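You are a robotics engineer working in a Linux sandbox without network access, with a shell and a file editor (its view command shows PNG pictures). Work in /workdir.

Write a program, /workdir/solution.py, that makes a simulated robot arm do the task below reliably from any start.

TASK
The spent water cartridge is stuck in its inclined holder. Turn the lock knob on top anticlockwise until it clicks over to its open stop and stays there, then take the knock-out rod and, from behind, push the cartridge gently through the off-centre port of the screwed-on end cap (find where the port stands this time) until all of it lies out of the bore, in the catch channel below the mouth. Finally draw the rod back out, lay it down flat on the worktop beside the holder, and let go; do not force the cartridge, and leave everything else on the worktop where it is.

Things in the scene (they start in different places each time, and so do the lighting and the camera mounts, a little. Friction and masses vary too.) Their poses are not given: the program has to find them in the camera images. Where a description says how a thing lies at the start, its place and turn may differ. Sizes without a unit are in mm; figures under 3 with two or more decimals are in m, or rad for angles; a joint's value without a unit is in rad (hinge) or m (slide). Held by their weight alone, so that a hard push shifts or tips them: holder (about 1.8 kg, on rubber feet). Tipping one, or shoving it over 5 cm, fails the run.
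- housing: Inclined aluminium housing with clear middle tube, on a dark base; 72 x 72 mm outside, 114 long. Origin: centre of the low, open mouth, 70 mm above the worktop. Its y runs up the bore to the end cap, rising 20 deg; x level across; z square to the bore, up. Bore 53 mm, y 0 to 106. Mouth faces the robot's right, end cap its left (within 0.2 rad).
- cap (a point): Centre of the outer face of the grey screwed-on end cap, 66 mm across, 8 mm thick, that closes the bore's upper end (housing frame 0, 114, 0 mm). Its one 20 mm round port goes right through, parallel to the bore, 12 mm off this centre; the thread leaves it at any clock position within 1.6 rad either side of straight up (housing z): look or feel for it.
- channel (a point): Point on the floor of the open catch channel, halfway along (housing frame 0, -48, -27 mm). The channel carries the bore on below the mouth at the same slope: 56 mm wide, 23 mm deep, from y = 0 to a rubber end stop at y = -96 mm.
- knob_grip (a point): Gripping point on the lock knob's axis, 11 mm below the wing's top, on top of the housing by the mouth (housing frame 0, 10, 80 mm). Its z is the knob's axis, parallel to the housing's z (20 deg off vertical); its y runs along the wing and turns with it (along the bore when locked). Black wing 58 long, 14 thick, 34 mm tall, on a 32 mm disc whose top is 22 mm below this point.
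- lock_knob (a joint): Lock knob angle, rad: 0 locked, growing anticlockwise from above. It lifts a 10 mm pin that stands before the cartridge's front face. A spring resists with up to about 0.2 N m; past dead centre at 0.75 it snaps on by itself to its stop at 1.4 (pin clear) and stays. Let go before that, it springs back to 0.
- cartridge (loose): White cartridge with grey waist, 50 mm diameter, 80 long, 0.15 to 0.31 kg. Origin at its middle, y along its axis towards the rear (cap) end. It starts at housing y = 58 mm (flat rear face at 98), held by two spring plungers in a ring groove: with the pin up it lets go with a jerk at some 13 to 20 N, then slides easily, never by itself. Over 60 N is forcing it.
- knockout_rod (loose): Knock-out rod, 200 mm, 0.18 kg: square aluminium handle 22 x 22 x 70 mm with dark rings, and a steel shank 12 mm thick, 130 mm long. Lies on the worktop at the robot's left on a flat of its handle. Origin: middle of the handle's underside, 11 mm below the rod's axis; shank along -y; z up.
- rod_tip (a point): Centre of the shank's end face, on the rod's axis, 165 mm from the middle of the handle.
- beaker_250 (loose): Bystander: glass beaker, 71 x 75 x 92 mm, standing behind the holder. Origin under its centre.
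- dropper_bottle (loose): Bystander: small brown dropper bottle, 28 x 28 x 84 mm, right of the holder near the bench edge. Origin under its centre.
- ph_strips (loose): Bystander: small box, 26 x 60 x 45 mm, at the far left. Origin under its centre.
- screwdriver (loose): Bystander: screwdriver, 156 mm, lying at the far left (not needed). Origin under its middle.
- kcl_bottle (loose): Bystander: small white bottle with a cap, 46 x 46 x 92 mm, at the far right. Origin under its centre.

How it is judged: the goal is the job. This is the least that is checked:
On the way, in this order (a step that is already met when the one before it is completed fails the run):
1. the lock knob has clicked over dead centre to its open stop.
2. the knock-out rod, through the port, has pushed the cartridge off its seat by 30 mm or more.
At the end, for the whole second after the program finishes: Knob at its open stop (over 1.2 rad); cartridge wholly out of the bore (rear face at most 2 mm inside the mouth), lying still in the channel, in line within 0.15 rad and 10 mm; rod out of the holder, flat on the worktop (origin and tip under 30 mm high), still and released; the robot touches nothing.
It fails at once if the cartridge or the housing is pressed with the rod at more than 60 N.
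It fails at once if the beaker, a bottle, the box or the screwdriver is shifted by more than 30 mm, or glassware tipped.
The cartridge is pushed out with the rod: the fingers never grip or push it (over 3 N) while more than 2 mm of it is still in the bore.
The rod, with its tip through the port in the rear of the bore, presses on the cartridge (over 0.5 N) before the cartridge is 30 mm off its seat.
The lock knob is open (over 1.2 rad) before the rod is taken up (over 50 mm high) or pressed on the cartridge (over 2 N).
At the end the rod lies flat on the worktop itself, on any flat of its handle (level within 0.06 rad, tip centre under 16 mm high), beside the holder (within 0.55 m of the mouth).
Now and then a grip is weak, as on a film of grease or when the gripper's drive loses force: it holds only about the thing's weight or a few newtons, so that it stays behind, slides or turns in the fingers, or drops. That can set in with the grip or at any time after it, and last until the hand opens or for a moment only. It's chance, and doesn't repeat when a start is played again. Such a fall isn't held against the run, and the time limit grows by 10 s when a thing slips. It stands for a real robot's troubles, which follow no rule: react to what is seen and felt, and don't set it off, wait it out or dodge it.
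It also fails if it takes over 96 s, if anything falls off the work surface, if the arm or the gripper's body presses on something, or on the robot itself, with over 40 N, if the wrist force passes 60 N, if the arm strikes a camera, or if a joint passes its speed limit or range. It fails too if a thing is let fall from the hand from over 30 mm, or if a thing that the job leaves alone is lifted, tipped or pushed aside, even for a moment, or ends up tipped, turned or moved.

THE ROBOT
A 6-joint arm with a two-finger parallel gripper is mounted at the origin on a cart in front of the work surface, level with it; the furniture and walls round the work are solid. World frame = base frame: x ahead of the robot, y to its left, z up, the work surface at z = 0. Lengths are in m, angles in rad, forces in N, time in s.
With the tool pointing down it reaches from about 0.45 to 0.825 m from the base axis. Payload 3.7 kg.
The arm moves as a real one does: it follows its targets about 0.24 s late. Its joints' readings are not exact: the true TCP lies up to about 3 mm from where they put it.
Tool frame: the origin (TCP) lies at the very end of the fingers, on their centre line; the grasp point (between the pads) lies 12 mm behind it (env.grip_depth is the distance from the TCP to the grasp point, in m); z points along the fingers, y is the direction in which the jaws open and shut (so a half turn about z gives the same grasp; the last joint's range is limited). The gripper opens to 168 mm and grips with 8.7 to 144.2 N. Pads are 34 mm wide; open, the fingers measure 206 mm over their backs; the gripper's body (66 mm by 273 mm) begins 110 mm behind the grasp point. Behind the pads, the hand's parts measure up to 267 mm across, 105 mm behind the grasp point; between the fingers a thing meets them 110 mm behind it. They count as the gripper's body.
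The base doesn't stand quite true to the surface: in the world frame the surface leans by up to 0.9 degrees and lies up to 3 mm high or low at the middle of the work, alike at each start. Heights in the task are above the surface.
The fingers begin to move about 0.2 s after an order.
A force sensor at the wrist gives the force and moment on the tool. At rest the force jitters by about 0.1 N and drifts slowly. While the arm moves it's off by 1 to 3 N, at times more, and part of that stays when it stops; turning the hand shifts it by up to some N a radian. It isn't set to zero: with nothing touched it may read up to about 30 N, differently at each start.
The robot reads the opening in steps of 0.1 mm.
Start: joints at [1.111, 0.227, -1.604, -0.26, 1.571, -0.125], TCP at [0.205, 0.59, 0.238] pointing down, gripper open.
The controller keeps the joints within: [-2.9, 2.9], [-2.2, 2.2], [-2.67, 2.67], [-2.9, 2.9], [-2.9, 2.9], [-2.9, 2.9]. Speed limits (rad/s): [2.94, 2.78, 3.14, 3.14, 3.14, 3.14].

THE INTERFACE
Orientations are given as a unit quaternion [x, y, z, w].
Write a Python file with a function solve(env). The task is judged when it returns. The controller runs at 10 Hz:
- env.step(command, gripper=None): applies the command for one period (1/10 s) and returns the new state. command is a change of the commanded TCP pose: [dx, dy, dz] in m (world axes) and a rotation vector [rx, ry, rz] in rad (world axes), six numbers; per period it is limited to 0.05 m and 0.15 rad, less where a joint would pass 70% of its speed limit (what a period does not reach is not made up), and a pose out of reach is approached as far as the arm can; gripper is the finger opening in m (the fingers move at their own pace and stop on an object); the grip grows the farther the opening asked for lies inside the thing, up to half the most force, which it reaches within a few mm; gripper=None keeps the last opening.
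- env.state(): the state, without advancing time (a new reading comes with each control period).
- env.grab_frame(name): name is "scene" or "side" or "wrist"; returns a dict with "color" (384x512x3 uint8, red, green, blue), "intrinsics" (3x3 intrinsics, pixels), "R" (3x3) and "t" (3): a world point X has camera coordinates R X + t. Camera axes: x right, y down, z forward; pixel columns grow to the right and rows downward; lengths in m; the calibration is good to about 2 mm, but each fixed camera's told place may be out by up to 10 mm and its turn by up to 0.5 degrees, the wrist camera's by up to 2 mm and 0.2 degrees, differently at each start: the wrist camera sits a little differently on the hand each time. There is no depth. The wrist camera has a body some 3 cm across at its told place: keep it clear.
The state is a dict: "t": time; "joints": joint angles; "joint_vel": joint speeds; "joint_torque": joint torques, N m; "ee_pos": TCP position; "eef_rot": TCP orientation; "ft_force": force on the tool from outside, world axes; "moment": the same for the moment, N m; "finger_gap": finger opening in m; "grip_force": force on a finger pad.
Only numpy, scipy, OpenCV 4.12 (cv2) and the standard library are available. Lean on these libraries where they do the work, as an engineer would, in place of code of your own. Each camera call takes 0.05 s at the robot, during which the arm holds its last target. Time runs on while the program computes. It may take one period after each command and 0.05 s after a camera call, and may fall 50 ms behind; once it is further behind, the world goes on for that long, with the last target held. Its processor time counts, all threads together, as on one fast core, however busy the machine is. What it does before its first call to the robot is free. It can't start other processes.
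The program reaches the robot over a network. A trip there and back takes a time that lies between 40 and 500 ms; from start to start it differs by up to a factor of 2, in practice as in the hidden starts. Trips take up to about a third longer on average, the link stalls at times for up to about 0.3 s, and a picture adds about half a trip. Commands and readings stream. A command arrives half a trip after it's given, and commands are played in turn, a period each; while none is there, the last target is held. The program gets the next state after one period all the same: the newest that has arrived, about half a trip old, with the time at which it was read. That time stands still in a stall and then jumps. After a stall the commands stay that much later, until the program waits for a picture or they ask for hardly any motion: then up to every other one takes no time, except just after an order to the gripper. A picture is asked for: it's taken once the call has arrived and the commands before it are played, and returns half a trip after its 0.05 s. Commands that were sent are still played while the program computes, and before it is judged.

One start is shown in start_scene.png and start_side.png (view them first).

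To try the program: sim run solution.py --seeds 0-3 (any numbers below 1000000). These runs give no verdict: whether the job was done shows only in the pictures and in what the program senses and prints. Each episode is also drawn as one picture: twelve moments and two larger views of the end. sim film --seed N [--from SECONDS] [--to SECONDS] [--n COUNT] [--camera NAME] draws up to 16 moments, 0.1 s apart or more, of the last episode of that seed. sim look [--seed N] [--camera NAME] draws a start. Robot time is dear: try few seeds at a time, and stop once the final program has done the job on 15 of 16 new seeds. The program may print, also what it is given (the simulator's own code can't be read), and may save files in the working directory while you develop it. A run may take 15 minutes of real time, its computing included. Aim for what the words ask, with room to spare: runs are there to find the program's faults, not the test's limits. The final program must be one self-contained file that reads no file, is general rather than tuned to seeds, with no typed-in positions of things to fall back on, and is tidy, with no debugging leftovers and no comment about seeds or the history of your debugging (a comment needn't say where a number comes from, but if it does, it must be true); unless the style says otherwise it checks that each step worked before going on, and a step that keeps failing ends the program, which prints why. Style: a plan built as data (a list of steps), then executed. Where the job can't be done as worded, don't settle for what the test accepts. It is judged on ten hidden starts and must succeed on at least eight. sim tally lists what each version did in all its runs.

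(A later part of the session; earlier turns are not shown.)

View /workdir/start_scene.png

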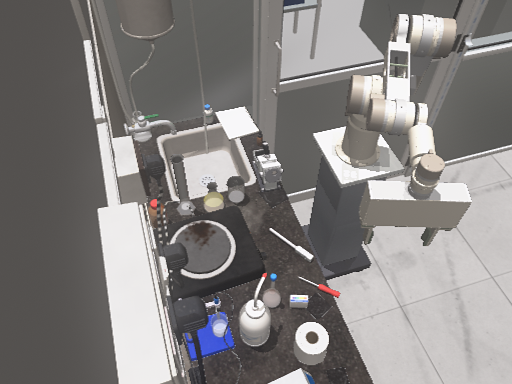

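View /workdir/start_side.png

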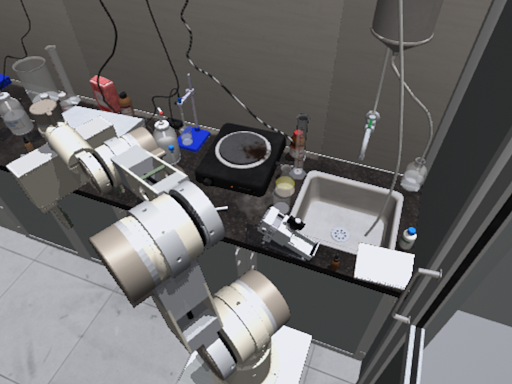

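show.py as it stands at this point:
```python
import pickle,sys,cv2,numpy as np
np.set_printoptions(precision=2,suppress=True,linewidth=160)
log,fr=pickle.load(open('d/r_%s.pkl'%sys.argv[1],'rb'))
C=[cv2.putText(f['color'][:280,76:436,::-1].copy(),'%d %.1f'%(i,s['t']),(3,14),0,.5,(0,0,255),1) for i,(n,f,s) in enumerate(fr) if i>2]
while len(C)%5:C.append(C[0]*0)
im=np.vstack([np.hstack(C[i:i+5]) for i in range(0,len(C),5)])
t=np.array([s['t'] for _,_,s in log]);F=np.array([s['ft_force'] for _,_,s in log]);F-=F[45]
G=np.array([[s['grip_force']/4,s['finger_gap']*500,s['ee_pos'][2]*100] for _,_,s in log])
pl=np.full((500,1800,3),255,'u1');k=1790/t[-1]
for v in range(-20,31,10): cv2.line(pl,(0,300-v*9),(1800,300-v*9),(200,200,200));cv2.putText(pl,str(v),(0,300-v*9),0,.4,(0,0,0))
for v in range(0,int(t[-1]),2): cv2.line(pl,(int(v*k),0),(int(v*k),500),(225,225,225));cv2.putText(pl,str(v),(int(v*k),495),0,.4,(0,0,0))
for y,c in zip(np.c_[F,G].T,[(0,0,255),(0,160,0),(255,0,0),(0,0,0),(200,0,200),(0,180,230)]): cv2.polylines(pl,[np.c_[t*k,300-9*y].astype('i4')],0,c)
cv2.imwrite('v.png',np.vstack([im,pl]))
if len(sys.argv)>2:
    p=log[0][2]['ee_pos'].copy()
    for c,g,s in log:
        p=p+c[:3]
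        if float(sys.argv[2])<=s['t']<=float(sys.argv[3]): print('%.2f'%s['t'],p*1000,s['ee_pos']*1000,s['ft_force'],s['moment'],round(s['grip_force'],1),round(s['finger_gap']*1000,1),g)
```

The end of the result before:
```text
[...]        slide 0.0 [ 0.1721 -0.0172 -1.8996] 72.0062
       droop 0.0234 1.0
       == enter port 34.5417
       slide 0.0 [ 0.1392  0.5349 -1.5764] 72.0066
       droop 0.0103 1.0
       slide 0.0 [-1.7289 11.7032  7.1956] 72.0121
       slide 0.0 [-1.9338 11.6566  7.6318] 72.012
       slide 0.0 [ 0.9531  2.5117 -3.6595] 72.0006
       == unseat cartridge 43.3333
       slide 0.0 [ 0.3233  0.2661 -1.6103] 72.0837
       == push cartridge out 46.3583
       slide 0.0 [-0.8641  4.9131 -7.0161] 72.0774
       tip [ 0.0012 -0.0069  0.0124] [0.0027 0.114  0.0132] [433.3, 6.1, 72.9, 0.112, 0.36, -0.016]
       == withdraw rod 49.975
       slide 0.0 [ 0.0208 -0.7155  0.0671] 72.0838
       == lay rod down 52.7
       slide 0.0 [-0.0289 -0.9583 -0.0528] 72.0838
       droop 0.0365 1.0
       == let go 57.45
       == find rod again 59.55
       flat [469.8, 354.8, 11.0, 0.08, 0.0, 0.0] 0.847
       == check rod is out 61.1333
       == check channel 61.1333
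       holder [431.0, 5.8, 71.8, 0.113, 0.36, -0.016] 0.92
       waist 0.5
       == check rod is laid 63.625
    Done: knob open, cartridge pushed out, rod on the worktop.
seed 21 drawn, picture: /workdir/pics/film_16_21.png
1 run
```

```bash
cd /workdir; python3 show.py 63957; cp v.png v2.png; python3 show.py 68271 44.3 46.4
```

View /workdir/v.png

View /workdir/v2.png

```text
44.30 [475.56 282.86  11.41] [475.77 283.26  12.99] [ -4.31 -12.31   0.6 ] [-0.09 -0.01 -0.31] 0.0 42.0 0.001
44.38 [475.56 282.86  11.41] [475.72 283.23  12.48] [ -4.2  -12.57   0.91] [-0.1 -0.  -0.3] 0.0 42.0 None
44.49 [475.56 282.86  11.41] [475.7  283.24  12.11] [ -4.21 -12.67   1.08] [-0.09 -0.01 -0.3 ] 0.0 42.0 None
44.60 [475.56 282.86  11.41] [475.76 283.26  12.04] [ -4.35 -12.49   1.  ] [-0.09 -0.01 -0.3 ] 0.0 40.8 None
44.70 [475.56 282.86  11.41] [475.79 283.27  12.03] [ -4.26 -12.45   0.97] [-0.1  -0.01 -0.3 ] 0.0 28.8 None
44.80 [475.56 282.86  11.41] [475.81 283.34  12.06] [ -4.23 -12.5    1.15] [-0.09 -0.04 -0.3 ] 72.1 21.6 None
44.88 [475.56 282.86  11.41] [475.81 283.34  12.05] [ -4.57 -12.59   1.89] [-0.13  0.01 -0.3 ] 72.1 21.6 None
45.27 [475.56 282.86  14.41] [475.8  283.3   11.96] [ -3.95 -12.29   1.47] [-0.1  -0.17 -0.31] 5.7 21.9 None
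45.37 [475.56 282.86  20.41] [475.8  283.33  11.97] [ -3.91 -12.35   1.65] [-0.1  -0.18 -0.31] 5.7 21.9 None
45.48 [475.56 282.86  26.41] [475.26 283.08  11.98] [ -3.95 -12.36  -0.28] [-0.09 -0.1  -0.31] 5.7 21.9 None
45.57 [475.56 282.86  29.41] [474.63 282.84  13.88] [ -4.36 -12.47  -0.36] [-0.12 -0.08 -0.31] 5.7 21.9 None
45.66 [475.56 282.86  29.41] [474.6  282.85  18.11] [ -4.62 -12.61  -0.  ] [-0.11  0.05 -0.3 ] 5.7 21.9 None
45.76 [475.56 282.86  29.41] [475.29 283.14  23.72] [ -4.6  -12.21   0.66] [-0.1   0.08 -0.31] 5.6 21.8 None
45.88 [475.56 282.86  29.41] [476.29 283.52  28.43] [ -4.4  -12.99   1.43] [-0.08 -0.02 -0.31] 0.0 4.4 None
46.24 [475.56 282.86  29.41] [475.43 283.21  29.29] [ -4.18 -12.72   0.85] [-0.09 -0.01 -0.31] 0.0 1.1 0.042
46.35 [475.56 282.86  29.41] [475.58 283.23  29.6 ] [ -4.4  -12.62   0.84] [-0.1  -0.01 -0.31] 0.0 1.1 None
```

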